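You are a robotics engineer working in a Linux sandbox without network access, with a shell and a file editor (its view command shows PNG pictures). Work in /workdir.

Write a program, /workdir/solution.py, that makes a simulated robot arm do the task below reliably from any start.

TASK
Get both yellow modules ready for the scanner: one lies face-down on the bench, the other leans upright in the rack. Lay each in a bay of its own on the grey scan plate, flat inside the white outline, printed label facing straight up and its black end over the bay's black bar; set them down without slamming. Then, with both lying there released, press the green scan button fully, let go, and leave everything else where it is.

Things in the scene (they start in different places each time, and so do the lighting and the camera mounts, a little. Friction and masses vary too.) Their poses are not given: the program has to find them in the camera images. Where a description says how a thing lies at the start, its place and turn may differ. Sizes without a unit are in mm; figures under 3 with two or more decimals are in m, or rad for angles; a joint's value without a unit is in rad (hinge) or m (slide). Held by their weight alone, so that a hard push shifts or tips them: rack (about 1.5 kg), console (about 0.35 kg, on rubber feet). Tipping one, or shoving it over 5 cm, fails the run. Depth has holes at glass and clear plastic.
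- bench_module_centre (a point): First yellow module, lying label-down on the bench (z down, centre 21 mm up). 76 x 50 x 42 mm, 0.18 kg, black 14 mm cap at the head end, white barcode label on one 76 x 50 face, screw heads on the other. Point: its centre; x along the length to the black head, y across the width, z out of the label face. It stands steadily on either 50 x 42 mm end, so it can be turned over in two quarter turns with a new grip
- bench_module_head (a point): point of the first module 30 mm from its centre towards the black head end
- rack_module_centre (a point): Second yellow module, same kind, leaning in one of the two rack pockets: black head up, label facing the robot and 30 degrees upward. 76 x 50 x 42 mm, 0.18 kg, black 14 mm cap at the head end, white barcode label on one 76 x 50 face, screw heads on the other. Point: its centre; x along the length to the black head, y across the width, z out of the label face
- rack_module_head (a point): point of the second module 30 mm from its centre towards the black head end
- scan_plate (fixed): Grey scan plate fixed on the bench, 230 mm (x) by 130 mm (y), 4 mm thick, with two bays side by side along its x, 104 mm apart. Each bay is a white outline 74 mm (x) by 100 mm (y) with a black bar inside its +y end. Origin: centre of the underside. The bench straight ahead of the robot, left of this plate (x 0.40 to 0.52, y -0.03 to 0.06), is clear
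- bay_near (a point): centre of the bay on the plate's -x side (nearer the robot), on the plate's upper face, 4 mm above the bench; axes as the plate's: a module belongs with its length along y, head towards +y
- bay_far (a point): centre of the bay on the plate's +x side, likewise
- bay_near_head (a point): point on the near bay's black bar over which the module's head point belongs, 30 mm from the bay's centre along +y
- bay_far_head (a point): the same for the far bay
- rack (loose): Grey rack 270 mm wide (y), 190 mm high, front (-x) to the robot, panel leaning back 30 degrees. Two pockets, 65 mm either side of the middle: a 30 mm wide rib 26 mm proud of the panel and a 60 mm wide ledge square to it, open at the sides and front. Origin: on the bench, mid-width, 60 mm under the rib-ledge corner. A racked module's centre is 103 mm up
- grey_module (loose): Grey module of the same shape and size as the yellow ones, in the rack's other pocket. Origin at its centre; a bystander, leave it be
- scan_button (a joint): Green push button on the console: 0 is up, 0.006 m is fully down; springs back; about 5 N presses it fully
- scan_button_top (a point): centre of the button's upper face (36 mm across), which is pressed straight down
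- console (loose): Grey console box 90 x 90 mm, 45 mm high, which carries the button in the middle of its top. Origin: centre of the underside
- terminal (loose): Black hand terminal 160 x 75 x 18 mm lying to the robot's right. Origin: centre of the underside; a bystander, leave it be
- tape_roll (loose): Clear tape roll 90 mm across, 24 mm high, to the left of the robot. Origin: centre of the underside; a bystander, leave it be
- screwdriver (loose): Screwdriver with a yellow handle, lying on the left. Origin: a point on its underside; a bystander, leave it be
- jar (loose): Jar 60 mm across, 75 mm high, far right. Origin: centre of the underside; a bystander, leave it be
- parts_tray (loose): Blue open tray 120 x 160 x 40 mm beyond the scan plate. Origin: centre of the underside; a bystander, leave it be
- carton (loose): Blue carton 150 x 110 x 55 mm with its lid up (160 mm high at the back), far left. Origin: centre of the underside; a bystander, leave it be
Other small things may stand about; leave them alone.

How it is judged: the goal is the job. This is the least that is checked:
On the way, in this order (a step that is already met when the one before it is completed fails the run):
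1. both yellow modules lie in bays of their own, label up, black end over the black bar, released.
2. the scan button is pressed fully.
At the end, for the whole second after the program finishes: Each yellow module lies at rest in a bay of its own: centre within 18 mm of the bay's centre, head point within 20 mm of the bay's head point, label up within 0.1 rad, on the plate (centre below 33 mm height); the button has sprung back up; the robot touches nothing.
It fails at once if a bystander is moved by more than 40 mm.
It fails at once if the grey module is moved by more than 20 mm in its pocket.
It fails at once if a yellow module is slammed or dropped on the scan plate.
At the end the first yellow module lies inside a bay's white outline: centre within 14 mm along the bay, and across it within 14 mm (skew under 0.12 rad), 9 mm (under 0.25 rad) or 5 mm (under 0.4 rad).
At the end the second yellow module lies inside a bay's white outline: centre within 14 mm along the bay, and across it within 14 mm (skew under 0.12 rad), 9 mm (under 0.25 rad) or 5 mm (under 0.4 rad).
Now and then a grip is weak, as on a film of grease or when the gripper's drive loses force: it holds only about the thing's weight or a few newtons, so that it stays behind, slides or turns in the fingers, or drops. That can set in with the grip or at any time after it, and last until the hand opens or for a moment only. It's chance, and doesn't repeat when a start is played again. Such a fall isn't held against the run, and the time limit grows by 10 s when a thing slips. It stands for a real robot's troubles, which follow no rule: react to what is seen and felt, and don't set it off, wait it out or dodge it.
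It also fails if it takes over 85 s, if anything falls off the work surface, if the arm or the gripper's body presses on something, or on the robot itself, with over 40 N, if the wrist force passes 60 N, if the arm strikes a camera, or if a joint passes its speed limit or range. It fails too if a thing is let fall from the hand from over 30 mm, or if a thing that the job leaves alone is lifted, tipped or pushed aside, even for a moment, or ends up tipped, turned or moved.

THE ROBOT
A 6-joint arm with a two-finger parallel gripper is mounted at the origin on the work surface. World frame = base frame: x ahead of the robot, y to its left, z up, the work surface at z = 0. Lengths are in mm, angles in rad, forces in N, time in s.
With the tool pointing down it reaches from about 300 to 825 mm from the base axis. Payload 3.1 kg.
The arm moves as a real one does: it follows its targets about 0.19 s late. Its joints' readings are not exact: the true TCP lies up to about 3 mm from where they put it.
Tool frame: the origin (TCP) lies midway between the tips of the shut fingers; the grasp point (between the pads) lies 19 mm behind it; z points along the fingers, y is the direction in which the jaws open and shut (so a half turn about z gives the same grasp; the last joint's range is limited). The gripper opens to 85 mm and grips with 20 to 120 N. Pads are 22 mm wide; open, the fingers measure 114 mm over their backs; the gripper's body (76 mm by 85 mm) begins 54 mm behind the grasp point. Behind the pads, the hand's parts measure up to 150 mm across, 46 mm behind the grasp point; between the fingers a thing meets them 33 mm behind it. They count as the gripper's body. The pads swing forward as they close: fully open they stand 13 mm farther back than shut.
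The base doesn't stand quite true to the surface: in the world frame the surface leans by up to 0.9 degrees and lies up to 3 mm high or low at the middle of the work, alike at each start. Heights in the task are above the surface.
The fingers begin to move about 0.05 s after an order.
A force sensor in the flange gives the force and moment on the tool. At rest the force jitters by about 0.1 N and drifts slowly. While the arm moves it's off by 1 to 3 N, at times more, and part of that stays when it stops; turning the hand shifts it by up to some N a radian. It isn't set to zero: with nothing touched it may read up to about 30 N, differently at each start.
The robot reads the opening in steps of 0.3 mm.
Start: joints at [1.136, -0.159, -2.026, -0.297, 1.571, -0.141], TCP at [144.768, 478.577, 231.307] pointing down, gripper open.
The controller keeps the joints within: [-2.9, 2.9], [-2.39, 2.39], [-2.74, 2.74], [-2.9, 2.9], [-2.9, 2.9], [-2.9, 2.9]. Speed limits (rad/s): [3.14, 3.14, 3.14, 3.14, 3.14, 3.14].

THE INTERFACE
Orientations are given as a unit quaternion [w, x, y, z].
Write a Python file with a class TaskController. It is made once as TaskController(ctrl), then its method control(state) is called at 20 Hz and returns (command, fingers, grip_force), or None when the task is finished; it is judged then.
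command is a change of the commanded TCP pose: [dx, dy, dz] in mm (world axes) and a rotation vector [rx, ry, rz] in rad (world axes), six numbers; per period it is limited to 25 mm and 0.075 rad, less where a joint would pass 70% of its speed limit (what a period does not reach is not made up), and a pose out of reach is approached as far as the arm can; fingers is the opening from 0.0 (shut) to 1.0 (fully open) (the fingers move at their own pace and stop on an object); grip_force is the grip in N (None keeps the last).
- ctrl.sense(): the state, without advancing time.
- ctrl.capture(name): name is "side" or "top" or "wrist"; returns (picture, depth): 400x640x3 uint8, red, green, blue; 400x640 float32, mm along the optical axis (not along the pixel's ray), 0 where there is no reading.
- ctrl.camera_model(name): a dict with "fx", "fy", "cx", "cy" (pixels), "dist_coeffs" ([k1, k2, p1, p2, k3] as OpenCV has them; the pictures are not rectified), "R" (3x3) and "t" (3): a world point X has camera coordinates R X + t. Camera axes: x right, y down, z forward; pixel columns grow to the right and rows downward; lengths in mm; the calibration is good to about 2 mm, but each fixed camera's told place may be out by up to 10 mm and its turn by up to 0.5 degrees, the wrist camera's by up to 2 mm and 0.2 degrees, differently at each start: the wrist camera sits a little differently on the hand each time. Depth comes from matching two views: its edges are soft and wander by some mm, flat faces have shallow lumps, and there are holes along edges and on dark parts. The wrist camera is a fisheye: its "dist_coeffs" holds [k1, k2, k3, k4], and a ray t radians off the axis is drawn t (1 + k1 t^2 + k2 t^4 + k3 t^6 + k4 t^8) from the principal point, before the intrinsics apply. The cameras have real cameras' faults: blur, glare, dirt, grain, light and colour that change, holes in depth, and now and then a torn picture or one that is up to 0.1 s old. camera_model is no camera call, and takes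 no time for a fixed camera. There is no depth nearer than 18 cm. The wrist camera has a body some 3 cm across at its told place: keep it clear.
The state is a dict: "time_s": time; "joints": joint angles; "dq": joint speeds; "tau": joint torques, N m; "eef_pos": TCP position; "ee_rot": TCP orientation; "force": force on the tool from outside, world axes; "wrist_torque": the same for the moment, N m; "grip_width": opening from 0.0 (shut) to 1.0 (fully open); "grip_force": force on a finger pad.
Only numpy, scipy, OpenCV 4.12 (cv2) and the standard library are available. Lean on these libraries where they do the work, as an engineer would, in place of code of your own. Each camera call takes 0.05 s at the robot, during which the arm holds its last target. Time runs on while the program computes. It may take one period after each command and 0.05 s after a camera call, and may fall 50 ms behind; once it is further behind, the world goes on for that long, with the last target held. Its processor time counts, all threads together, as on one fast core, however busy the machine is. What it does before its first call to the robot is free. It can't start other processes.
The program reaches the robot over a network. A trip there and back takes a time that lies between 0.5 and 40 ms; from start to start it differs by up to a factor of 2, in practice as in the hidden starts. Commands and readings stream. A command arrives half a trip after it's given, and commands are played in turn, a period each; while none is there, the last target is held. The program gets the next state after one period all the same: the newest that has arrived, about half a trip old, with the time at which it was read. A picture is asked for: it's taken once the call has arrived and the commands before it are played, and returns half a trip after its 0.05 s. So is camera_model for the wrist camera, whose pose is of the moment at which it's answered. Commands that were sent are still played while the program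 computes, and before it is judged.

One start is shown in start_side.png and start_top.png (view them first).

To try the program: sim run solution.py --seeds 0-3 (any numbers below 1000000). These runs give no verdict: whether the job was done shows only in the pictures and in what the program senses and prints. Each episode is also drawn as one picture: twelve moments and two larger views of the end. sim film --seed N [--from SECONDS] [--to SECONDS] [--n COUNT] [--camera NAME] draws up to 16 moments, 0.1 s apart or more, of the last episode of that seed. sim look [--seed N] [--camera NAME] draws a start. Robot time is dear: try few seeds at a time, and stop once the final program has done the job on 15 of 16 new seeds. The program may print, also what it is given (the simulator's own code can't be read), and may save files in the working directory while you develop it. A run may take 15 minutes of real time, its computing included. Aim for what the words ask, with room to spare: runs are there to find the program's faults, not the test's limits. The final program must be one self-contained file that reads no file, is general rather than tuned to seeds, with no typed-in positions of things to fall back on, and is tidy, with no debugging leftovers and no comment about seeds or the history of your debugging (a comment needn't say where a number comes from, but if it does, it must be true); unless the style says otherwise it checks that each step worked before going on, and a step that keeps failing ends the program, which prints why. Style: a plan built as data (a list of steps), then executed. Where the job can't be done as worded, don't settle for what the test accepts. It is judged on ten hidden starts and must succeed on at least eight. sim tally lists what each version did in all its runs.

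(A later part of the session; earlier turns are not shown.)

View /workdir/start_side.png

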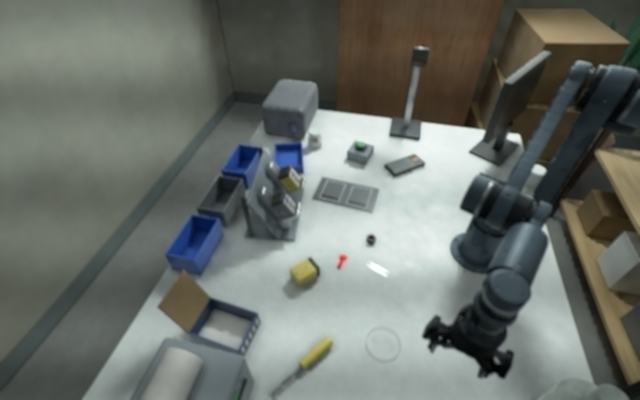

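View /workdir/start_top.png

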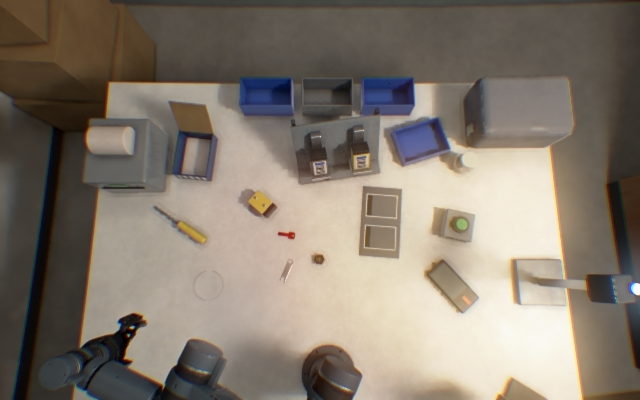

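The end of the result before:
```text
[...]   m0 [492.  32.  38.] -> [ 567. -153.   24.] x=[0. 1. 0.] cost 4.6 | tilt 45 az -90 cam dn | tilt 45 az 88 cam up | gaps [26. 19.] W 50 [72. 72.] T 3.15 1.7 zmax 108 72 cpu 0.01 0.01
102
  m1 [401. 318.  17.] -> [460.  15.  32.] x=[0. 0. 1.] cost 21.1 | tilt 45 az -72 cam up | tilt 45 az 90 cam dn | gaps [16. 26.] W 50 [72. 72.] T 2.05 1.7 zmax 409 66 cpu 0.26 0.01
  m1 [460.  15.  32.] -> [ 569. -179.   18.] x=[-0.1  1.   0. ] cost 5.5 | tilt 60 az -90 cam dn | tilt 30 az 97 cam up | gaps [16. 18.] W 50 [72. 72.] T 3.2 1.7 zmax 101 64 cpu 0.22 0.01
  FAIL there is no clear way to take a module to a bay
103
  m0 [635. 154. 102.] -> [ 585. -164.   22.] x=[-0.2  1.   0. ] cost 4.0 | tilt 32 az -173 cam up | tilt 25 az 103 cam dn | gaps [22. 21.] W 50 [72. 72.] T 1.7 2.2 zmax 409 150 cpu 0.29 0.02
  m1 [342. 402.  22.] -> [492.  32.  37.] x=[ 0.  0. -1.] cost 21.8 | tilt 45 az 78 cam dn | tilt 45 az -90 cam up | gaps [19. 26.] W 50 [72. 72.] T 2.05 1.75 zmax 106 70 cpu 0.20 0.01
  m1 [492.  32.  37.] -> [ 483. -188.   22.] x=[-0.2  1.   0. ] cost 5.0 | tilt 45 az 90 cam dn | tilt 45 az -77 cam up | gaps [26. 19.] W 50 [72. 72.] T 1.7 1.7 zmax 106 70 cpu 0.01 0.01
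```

```bash
cd /workdir; export OPENBLAS_NUM_THREADS=1; cat > dev/t16.py <<'E'
from t7 import *
from show import grid
import solution as S
_hm=Obstacles.fill_under; H={}
def fu(self,h,m): _hm(self,h,m); H['h']=h
Obstacles.fill_under=fu
_h=Obstacles.height_map; RAW=[]
def hm(self,c): r=_h(self,c); RAW.append(r.copy()); return r
Obstacles.height_map=hm
ims=[]
for s in sys.argv[1:]:
    RAW.clear(); j=mk2(s); m=max(j.modules,key=lambda m:m[2,3]); o=j.obstacles
    c=np.rint((m[:2,3]-o.CORNER)/5).astype(int); n=18
    for h in (RAW[0],RAW[1],H['h']):
        w=h[c[0]-n:c[0]+n+1,c[1]-n:c[1]+n+1]; im=cv2.applyColorMap(np.clip(np.nan_to_num(w,neginf=0)*1.4,0,255).astype('u1'),cv2.COLORMAP_TURBO); im[w==-np.inf]=255
        im=cv2.resize(im,None,fx=10,fy=10,interpolation=cv2.INTER_NEAREST)
        p=((to_world(m,CORNERS)[:,:2]-o.CORNER)/5-c+n+.5)*10
        cv2.polylines(im,[cv2.convexHull(p[:,::-1].astype(np.int32))],True,(0,0,0),1); cv2.putText(im,s,(5,25),0,.8,(0,0,255),2); ims.append(im[:, :])
grid(ims,3 if len(ims)<10 else 6,'m.png')
E
python3 dev/t16.py 329 344 347 102 8 100
```

View /workdir/m.png

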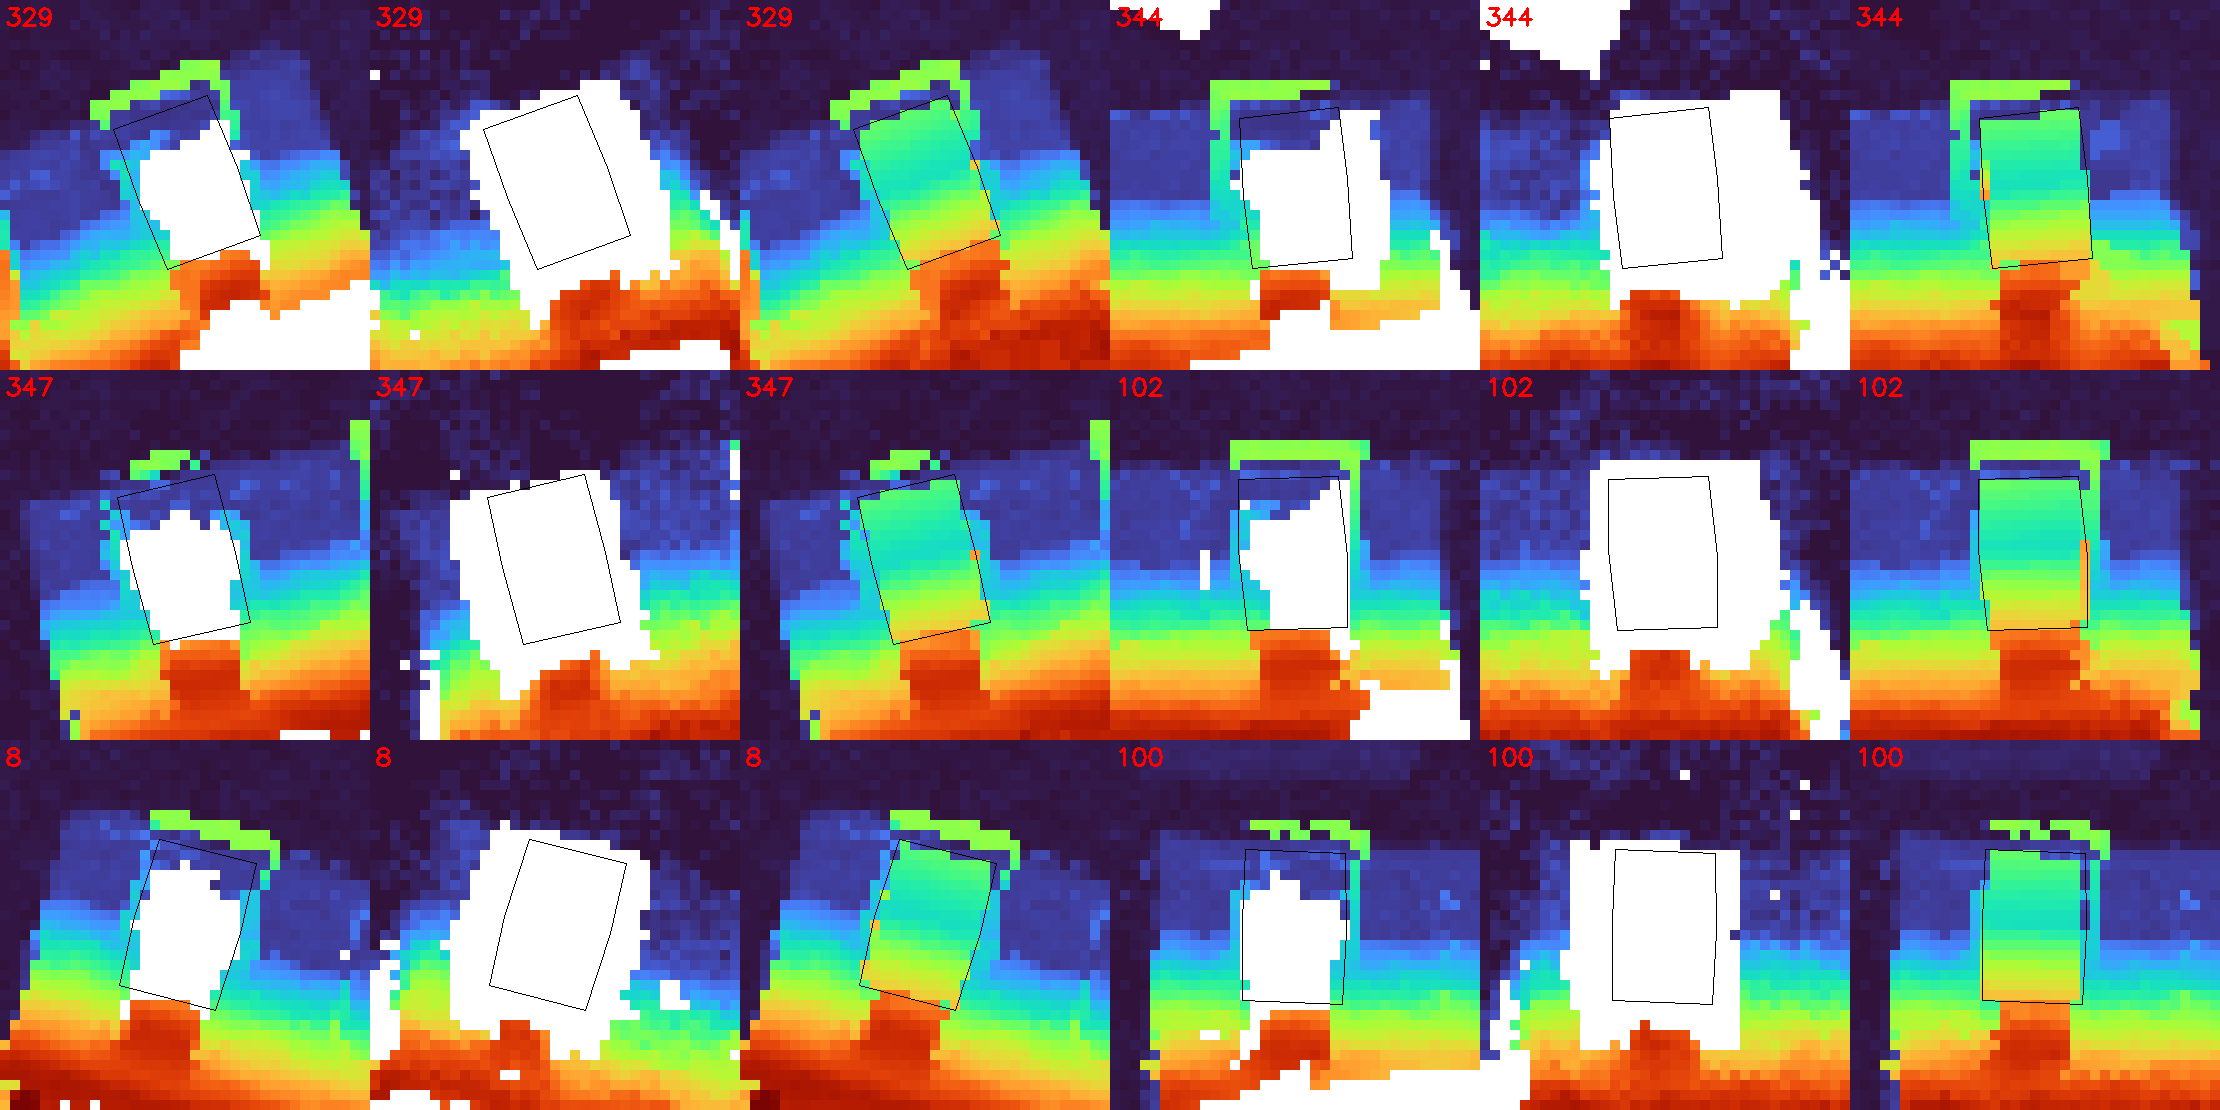

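```bash
cd /workdir; export OPENBLAS_NUM_THREADS=1; PYTHONPATH=dev:$PYTHONPATH python3 - <<'EOF'
from ed import *
rep("heights[covered] = underside[covered] - 5","heights[covered] = ndimage.minimum_filter(underside, 3)[covered] - 3")
save()
EOF
python3 dev/t12.py 2007 309 329 330 316 336 344 347 335 8 16 21 24 27 100 101 102 103 104 105 106 107| cut -c1-190
```

```text
2007
  m1 [584.  69.  99.] -> [ 577. -178.   22.] x=[-0.1  1.   0. ] cost 4.8 | tilt 24 az 177 cam up | tilt 35 az 96 cam dn | gaps [26. 19.] W 50 [72. 72.] T 1.5 2.2 zmax 409 150 cpu 0.35 0.01
  m0 [547. 352.  20.] -> [428.  32.  36.] x=[-0. -0. -1.] cost 27.4 | tilt 35 az 86 cam up | tilt 55 az 75 cam dn | gaps [ 4. 17.] W 50 [62. 72.] T 3.4 3.2 zmax 150 150 cpu 0.15 0.03
  m0 [428.  32.  36.] -> [ 473. -190.   22.] x=[-0.1  1.   0. ] cost 5.4 | tilt 45 az -105 cam up | tilt 45 az -84 cam dn | gaps [26. 19.] W 50 [72. 72.] T 1.85 2.65 zmax 105 69 cpu 0.01 0.0
309
  m1 [552. -13. 100.] -> [ 362. -267.   22.] x=[0.5 0.9 0. ] cost 5.7 | tilt 23 az 178 cam up | tilt 35 az 59 cam dn | gaps [26. 12.] W 50 [72. 72.] T 1.35 1.9 zmax 409 150 cpu 0.31 0.01
  m0 [491. 352.  20.] -> [428.  32.  36.] x=[0. 0. 1.] cost 22.8 | tilt 40 az -73 cam up | tilt 50 az 75 cam dn | gaps [ 5. 18.] W 50 [66. 72.] T 1.85 1.75 zmax 110 69 cpu 0.13 0.01
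  m0 [428.  32.  36.] -> [ 451. -321.   22.] x=[0.5 0.9 0. ] cost 5.1 | tilt 55 az -105 cam dn | tilt 35 az 59 cam up | gaps [15. 22.] W 50 [72. 72.] T 3.2 1.95 zmax 98 110 cpu 0.00 0.01
329
  m1 [609. 176. 104.] -> [ 352. -319.   22.] x=[-0.  1.  0.] cost 10.5 | tilt 39 az -162 cam up | tilt 20 az 91 cam dn | gaps [ 7. 10.] W 50 [72. 72.] T 1.7 2.15 zmax 409 150 cpu 0.39 0.01
  m0 [494. 319.  23.] -> [494. 319.  40.] x=[-0.  0. -1.] cost 22.0 | tilt 45 az 91 cam dn | tilt 45 az -59 cam up | gaps [12. 20.] W 50 [72. 72.] T 2.25 1.75 zmax 109 73 cpu 0.19 0.01
  m0 [494. 319.  40.] -> [ 456. -318.   22.] x=[-0.  1.  0.] cost 5.6 | tilt 45 az 121 cam dn | tilt 45 az -89 cam up | gaps [26. 19.] W 50 [72. 72.] T 1.7 2.15 zmax 109 73 cpu 0.01 0.01
330
  m1 [646.  53. 102.] -> [ 579. -137.   24.] x=[-0.1  1.   0. ] cost 3.9 | tilt 33 az -169 cam up | tilt 25 az 94 cam dn | gaps [24. 13.] W 50 [72. 72.] T 1.5 2.1 zmax 409 150 cpu 0.25 0.01
  m0 [482. 292.  22.] -> [482. 292.  39.] x=[-0.  0. -1.] cost 20.2 | tilt 45 az 115 cam dn | tilt 45 az -80 cam up | gaps [19. 26.] W 50 [72. 72.] T 1.65 1.7 zmax 107 72 cpu 0.18 0.01
  m0 [482. 292.  39.] -> [ 475. -143.   24.] x=[-0.1  1.   0. ] cost 5.3 | tilt 40 az 100 cam dn | tilt 50 az -86 cam up | gaps [24. 18.] W 50 [72. 72.] T 1.6 1.8 zmax 115 73 cpu 0.01 0.01
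316
  m1 [632. 243. 105.] -> [ 575. -150.   25.] x=[-0.1  1.   0. ] cost 4.2 | tilt 32 az -173 cam up | tilt 25 az 98 cam dn | gaps [26. 21.] W 50 [72. 72.] T 1.85 2.15 zmax 409 150 cpu 0.22 0.0
  m0 [518. 144.  22.] -> [492.  -2.  39.] x=[ 0.  0. -1.] cost 22.4 | tilt 30 az 95 cam dn | tilt 60 az -105 cam up | gaps [ 8. 26.] W 50 [72. 72.] T 1.25 1.75 zmax 109 71 cpu 0.16 0.01
  m0 [492.  -2.  39.] -> [ 472. -164.   25.] x=[-0.1  1.   0. ] cost 5.1 | tilt 45 az 75 cam dn | tilt 45 az -82 cam up | gaps [25. 19.] W 50 [72. 72.] T 1.9 1.7 zmax 108 73 cpu 0.01 0.01
336
  m1 [574. 159. 101.] -> [ 453. -163.   22.] x=[0.2 1.  0. ] cost 4.5 | tilt 29 az 174 cam up | tilt 30 az 76 cam dn | gaps [25. 21.] W 50 [72. 72.] T 1.7 2.05 zmax 409 150 cpu 0.78 0.02
  m0 [464.  85.  18.] -> [ 553. -189.   22.] x=[-0.9 -0.5  0. ] cost 36.3 | tilt 20 az 78 cam dn | tilt 20 az 31 cam dn | gaps [ 5. 22.] W 50 [62. 72.] T 1.1 1.9 zmax 105 150 cpu 0.51 0.02
  m0 [ 553. -189.   22.] -> [428.  32.  36.] x=[ 0.  0. -1.] cost 19.4 | tilt 35 az 31 cam dn | tilt 55 az -90 cam up | gaps [23. 17.] W 50 [72. 72.] T 0.75 2.15 zmax 108 110 cpu 0.12 0.01
  m0 [428.  32.  36.] -> [ 553. -189.   22.] x=[0.2 1.  0. ] cost 5.2 | tilt 45 az 90 cam dn | tilt 45 az -104 cam up | gaps [15. 19.] W 50 [72. 72.] T 1.8 2.1 zmax 105 150 cpu 0.00 0.01
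344
  m0 [587. 250. 103.] -> [ 523. -186.   22.] x=[-0.1  1.   0. ] cost 4.5 | tilt 33 az -171 cam up | tilt 25 az 96 cam dn | gaps [25. 21.] W 50 [72. 72.] T 1.85 2.15 zmax 409 150 cpu 0.28 0.0
  m1 [468. 172.  20.] -> [428.  -2.  36.] x=[0. 0. 1.] cost 20.1 | tilt 35 az -114 cam up | tilt 55 az 90 cam dn | gaps [18. 26.] W 50 [72. 72.] T 1.4 1.75 zmax 106 69 cpu 0.21 0.01
  m1 [428.  -2.  36.] -> [ 419. -196.   22.] x=[-0.1  1.   0. ] cost 5.0 | tilt 45 az -90 cam dn | tilt 45 az 96 cam up | gaps [26. 19.] W 50 [72. 72.] T 3.2 1.7 zmax 105 70 cpu 0.01 0.01
347
  m1 [652.   9. 102.] -> [ 466. -331.   25.] x=[0.3 1.  0. ] cost 3.4 | tilt 33 az -169 cam up | tilt 25 az 74 cam dn | gaps [18. 19.] W 50 [72. 72.] T 1.45 1.85 zmax 409 150 cpu 0.22 0.01
  m0 [524. 150.  22.] -> [492.  32.  39.] x=[ 0.  0. -1.] cost 23.9 | tilt 55 az 100 cam dn | tilt 35 az -90 cam up | gaps [ 6. 26.] W 50 [66. 72.] T 1.8 1.75 zmax 108 75 cpu 0.16 0.01
  m0 [492.  32.  39.] -> [ 566. -361.   25.] x=[0.3 1.  0. ] cost 5.4 | tilt 45 az 90 cam dn | tilt 45 az -106 cam up | gaps [22. 15.] W 50 [72. 72.] T 1.55 1.85 zmax 121 75 cpu 0.01 0.01
335
  m1 [629. -40.  99.] -> [ 500. -257.   21.] x=[0.2 1.  0. ] cost 4.1 | tilt 30 az 174 cam up | tilt 30 az 79 cam dn | gaps [23. 16.] W 50 [72. 72.] T 1.4 2.2 zmax 409 150 cpu 0.35 0.01
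  m0 [545. 166.  18.] -> [492.  -2.  36.] x=[ 0.  0. -1.] cost 22.1 | tilt 35 az 61 cam dn | tilt 55 az -105 cam up | gaps [16. 21.] W 50 [72. 72.] T 1.65 1.8 zmax 102 75 cpu 0.15 0.01
  m0 [492.  -2.  36.] -> [ 398. -237.   21.] x=[0.2 1.  0. ] cost 6.2 | tilt 45 az 75 cam dn | tilt 45 az -101 cam up | gaps [22. 14.] W 50 [72. 72.] T 1.8 1.7 zmax 105 69 cpu 0.01 0.01
8
  m1 [ 585. -109.  100.] -> [ 531. -293.   23.] x=[-0.  1.  0.] cost 7.5 | tilt 28 az 170 cam up | tilt 30 az 91 cam dn | gaps [12.  6.] W 50 [72. 72.] T 1.25 2.35 zmax 409 150 cpu 0.42 0.01
  m0 [442. 162.  19.] -> [442. 162.  36.] x=[-0.  0. -1.] cost 20.9 | tilt 45 az 96 cam dn | tilt 45 az -84 cam up | gaps [17. 26.] W 50 [72. 72.] T 1.75 1.7 zmax 110 69 cpu 0.18 0.01
  m0 [442. 162.  36.] -> [ 427. -295.   23.] x=[-0.  1.  0.] cost 5.6 | tilt 45 az 96 cam dn | tilt 45 az -89 cam up | gaps [26. 19.] W 50 [72. 72.] T 1.7 1.8 zmax 105 69 cpu 0.00 0.01
16
  m1 [569. -40. 100.] -> [ 465. -283.   22.] x=[0.4 0.9 0. ] cost 15.6 | tilt 27 az 175 cam up | tilt 30 az 69 cam dn | gaps [14. 17.] W 50 [72. 72.] T 1.35 2.05 zmax 409 150 cpu 1.12 0.01
  m1 [ 465. -283.   22.] -> [ 465. -283.   22.] x=[0.1 1.  0. ] cost 0.7 | tilt 15 az 69 cam dn | tilt 15 az 84 cam dn | gaps [22. 23.] W 50 [72. 72.] T 0.7 0.7 zmax 111 49 cpu 0.61 0.01
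  m0 [455.  77.  19.] -> [ 361. -273.   22.] x=[-0.8 -0.6  0. ] cost 33.8 | tilt 5 az -115 cam up | tilt 5 az -141 cam up | gaps [16. 23.] W 50 [72. 72.] T 1.3 1.4 zmax 111 49 cpu 0.61 0.01
  m0 [ 361. -273.   22.] -> [428.  -2.  36.] x=[ 0.  0. -1.] cost 19.8 | tilt 40 az 39 cam dn | tilt 50 az -105 cam up | gaps [14. 26.] W 50 [72. 72.] T 1.1 1.75 zmax 114 69 cpu 0.17 0.01
  m0 [428.  -2.  36.] -> [ 361. -273.   22.] x=[0.1 1.  0. ] cost 5.5 | tilt 45 az 75 cam dn | tilt 45 az -96 cam up | gaps [23. 19.] W 50 [72. 72.] T 1.75 1.7 zmax 105 70 cpu 0.01 0.01
21
  m1 [531. -62. 101.] -> [ 448. -316.   22.] x=[0.4 0.9 0. ] cost 4.6 | tilt 25 az 172 cam up | tilt 35 az 64 cam dn | gaps [26. 15.] W 50 [72. 72.] T 1.25 2.0 zmax 409 150 cpu 0.23 0.01
  m0 [525. 304.  20.] -> [525. 304.  37.] x=[ 0. -0. -1.] cost 23.1 | tilt 35 az 89 cam dn | tilt 55 az 149 cam up | gaps [ 8. 19.] W 50 [72. 72.] T 2.3 2.35 zmax 150 69 cpu 0.16 0.02
  m0 [525. 304.  37.] -> [ 354. -271.   22.] x=[0.4 0.9 0. ] cost 6.2 | tilt 40 az -31 cam dn | tilt 50 az -116 cam up | gaps [17. 18.] W 50 [72. 72.] T 1.8 2.75 zmax 113 150 cpu 0.01 0.01
24
  m1 [640.  80. 103.] -> [617. -96.  26.] x=[-0.2  1.   0. ] cost 3.8 | tilt 32 az 175 cam up | tilt 25 az 100 cam dn | gaps [23. 21.] W 50 [72. 72.] T 1.6 2.3 zmax 409 150 cpu 0.25 0.01
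  m0 [528. 185.  22.] -> [492.  32.  39.] x=[ 0.  0. -1.] cost 19.9 | tilt 50 az 97 cam dn | tilt 40 az -90 cam up | gaps [11. 26.] W 50 [72. 72.] T 1.55 1.7 zmax 109 73 cpu 0.18 0.01
  m0 [492.  32.  39.] -> [ 515. -114.   26.] x=[-0.2  1.   0. ] cost 4.7 | tilt 45 az 90 cam dn | tilt 45 az -80 cam up | gaps [26. 19.] W 50 [72. 72.] T 1.6 1.7 zmax 115 73 cpu 0.01 0.01
27
  m1 [659. 193. 101.] -> [ 506. -258.   21.] x=[0.3 1.  0. ] cost 4.2 | tilt 32 az -174 cam up | tilt 25 az 75 cam dn | gaps [24. 21.] W 50 [72. 72.] T 1.8 2.15 zmax 409 150 cpu 0.28 0.02
  m0 [556. 244.  19.] -> [492.  -2.  35.] x=[ 0.  0. -1.] cost 20.7 | tilt 45 az 95 cam dn | tilt 45 az -90 cam up | gaps [18. 26.] W 50 [72. 72.] T 1.8 1.8 zmax 104 75 cpu 0.20 0.01
  m0 [492.  -2.  35.] -> [ 406. -230.   21.] x=[0.3 1.  0. ] cost 5.1 | tilt 45 az 90 cam dn | tilt 45 az -105 cam up | gaps [26. 19.] W 50 [72. 72.] T 1.7 1.75 zmax 104 68 cpu 0.01 0.01
100
  m1 [ 661. -110.   99.] -> [ 523. -119.   21.] x=[-0.  1.  0.] cost 3.2 | tilt 34 az 176 cam up | tilt 25 az 90 cam dn | gaps [26. 16.] W 50 [72. 72.] T 1.35 2.2 zmax 409 150 cpu 0.40 0.02
  m0 [499. 166.  18.] -> [492.  -2.  35.] x=[0. 0. 1.] cost 19.1 | tilt 45 az -79 cam up | tilt 45 az 75 cam dn | gaps [18. 26.] W 50 [72. 72.] T 1.45 1.75 zmax 105 68 cpu 0.30 0.01
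  m0 [492.  -2.  35.] -> [ 419. -120.   21.] x=[-0.  1.  0.] cost 4.8 | tilt 45 az -105 cam dn | tilt 45 az 90 cam up | gaps [21. 19.] W 50 [72. 72.] T 3.15 1.75 zmax 104 75 cpu 0.01 0.01
101
  m1 [646. 120. 104.] -> [ 671. -157.   24.] x=[0. 1. 0.] cost 3.8 | tilt 33 az -173 cam up | tilt 25 az 88 cam dn | gaps [25. 21.] W 50 [72. 72.] T 1.65 2.1 zmax 409 150 cpu 0.33 0.02
  m0 [361. 334.  24.] -> [492.  32.  38.] x=[0. 0. 1.] cost 19.2 | tilt 45 az -57 cam up | tilt 45 az 90 cam dn | gaps [19. 26.] W 50 [72. 72.] T 1.7 1.75 zmax 107 72 cpu 0.25 0.01
  m0 [492.  32.  38.] -> [ 567. -153.   24.] x=[0. 1. 0.] cost 4.6 | tilt 45 az -90 cam dn | tilt 45 az 88 cam up | gaps [26. 19.] W 50 [72. 72.] T 3.15 1.7 zmax 108 72 cpu 0.01 0.01
102
  m0 [614. 144.  98.] -> [ 569. -179.   18.] x=[-0.1  1.   0. ] cost 4.1 | tilt 33 az 177 cam up | tilt 25 az 97 cam dn | gaps [23. 21.] W 50 [72. 72.] T 1.7 2.25 zmax 409 150 cpu 0.29 0.02
  m1 [401. 318.  17.] -> [401. 318.  34.] x=[-0.  0. -1.] cost 20.9 | tilt 45 az 108 cam dn | tilt 45 az -57 cam up | gaps [20. 26.] W 50 [72. 72.] T 1.85 1.7 zmax 102 68 cpu 0.20 0.01
  m1 [401. 318.  34.] -> [ 465. -191.   18.] x=[-0.1  1.   0. ] cost 5.6 | tilt 45 az 123 cam dn | tilt 45 az -83 cam up | gaps [26. 19.] W 50 [72. 72.] T 1.7 1.95 zmax 103 68 cpu 0.01 0.01
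103
  m0 [635. 154. 102.] -> [ 585. -164.   22.] x=[-0.2  1.   0. ] cost 4.0 | tilt 32 az -173 cam up | tilt 25 az 103 cam dn | gaps [26. 21.] W 50 [72. 72.] T 1.7 2.2 zmax 409 150 cpu 0.32 0.02
  m1 [342. 402.  22.] -> [492.  32.  37.] x=[ 0.  0. -1.] cost 21.8 | tilt 45 az 78 cam dn | tilt 45 az -90 cam up | gaps [19. 26.] W 50 [72. 72.] T 2.05 1.75 zmax 106 70 cpu 0.22 0.01
  m1 [492.  32.  37.] -> [ 483. -188.   22.] x=[-0.2  1.   0. ] cost 5.0 | tilt 45 az 90 cam dn | tilt 45 az -77 cam up | gaps [26. 19.] W 50 [72. 72.] T 1.7 1.7 zmax 106 70 cpu 0.01 0.01
104
  m0 [634.  66. 100.] -> [ 618. -114.   22.] x=[0. 1. 0.] cost 3.4 | tilt 33 az -166 cam up | tilt 25 az 88 cam dn | gaps [24. 21.] W 50 [72. 72.] T 1.55 2.0 zmax 409 150 cpu 0.35 0.02
  m1 [333. 317.  21.] -> [492.  32.  36.] x=[0. 0. 1.] cost 19.2 | tilt 45 az -59 cam up | tilt 45 az 90 cam dn | gaps [19. 16.] W 50 [72. 72.] T 1.6 1.75 zmax 105 69 cpu 0.26 0.01
  m1 [492.  32.  36.] -> [ 514. -110.   22.] x=[0. 1. 0.] cost 4.7 | tilt 50 az -90 cam dn | tilt 40 az 88 cam up | gaps [26. 17.] W 50 [72. 72.] T 3.15 1.7 zmax 105 69 cpu 0.01 0.01
105
  m1 [651. -46.  99.] -> [ 566. -218.   20.] x=[-0.  1.  0.] cost 3.4 | tilt 33 az -177 cam up | tilt 25 az 91 cam dn | gaps [22. 16.] W 50 [72. 72.] T 1.4 2.15 zmax 409 150 cpu 0.32 0.01
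  m0 [440. 362.  20.] -> [440. 362.  37.] x=[-0.  0. -1.] cost 21.3 | tilt 45 az 88 cam dn | tilt 45 az -47 cam up | gaps [20. 26.] W 50 [72. 72.] T 2.0 1.8 zmax 103 70 cpu 0.21 0.01
  m0 [440. 362.  37.] -> [ 462. -219.   20.] x=[-0.  1.  0.] cost 5.7 | tilt 45 az 133 cam dn | tilt 45 az -89 cam up | gaps [26. 19.] W 50 [72. 72.] T 1.7 2.1 zmax 106 70 cpu 0.01 0.01
106
  m1 [575. -68. 102.] -> [ 387. -226.   23.] x=[0.2 1.  0. ] cost 3.3 | tilt 33 az -179 cam up | tilt 25 az 79 cam dn | gaps [25. 21.] W 50 [72. 72.] T 1.4 2.05 zmax 409 150 cpu 0.35 0.01
  m0 [412. 262.  22.] -> [428.  32.  38.] x=[ 0. -0. -1.] cost 21.6 | tilt 40 az 65 cam dn | tilt 50 az 105 cam up | gaps [19. 26.] W 50 [72. 72.] T 1.75 2.5 zmax 107 70 cpu 0.21 0.01
  m0 [428.  32.  38.] -> [ 489. -245.   23.] x=[0.2 1.  0. ] cost 5.4 | tilt 45 az -75 cam dn | tilt 45 az -101 cam up | gaps [20. 19.] W 50 [72. 72.] T 1.75 2.65 zmax 107 71 cpu 0.01 0.01
107
  m1 [590.  17. 100.] -> [ 563. -205.   21.] x=[-0.1  1.   0. ] cost 5.8 | tilt 27 az -164 cam up | tilt 30 az 98 cam dn | gaps [22.  8.] W 50 [72. 72.] T 1.4 2.1 zmax 409 150 cpu 0.40 0.01
  m0 [425. 204.  18.] -> [428.  -2.  35.] x=[ 0.  0. -1.] cost 21.0 | tilt 45 az 90 cam dn | tilt 45 az -90 cam up | gaps [18. 26.] W 50 [72. 72.] T 1.7 1.7 zmax 110 68 cpu 0.18 0.01
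  m0 [428.  -2.  35.] -> [ 461. -220.   21.] x=[-0.1  1.   0. ] cost 5.2 | tilt 45 az 90 cam dn | tilt 45 az -82 cam up | gaps [26. 19.] W 50 [72. 72.] T 1.7 1.7 zmax 104 68 cpu 0.01 0.01
```

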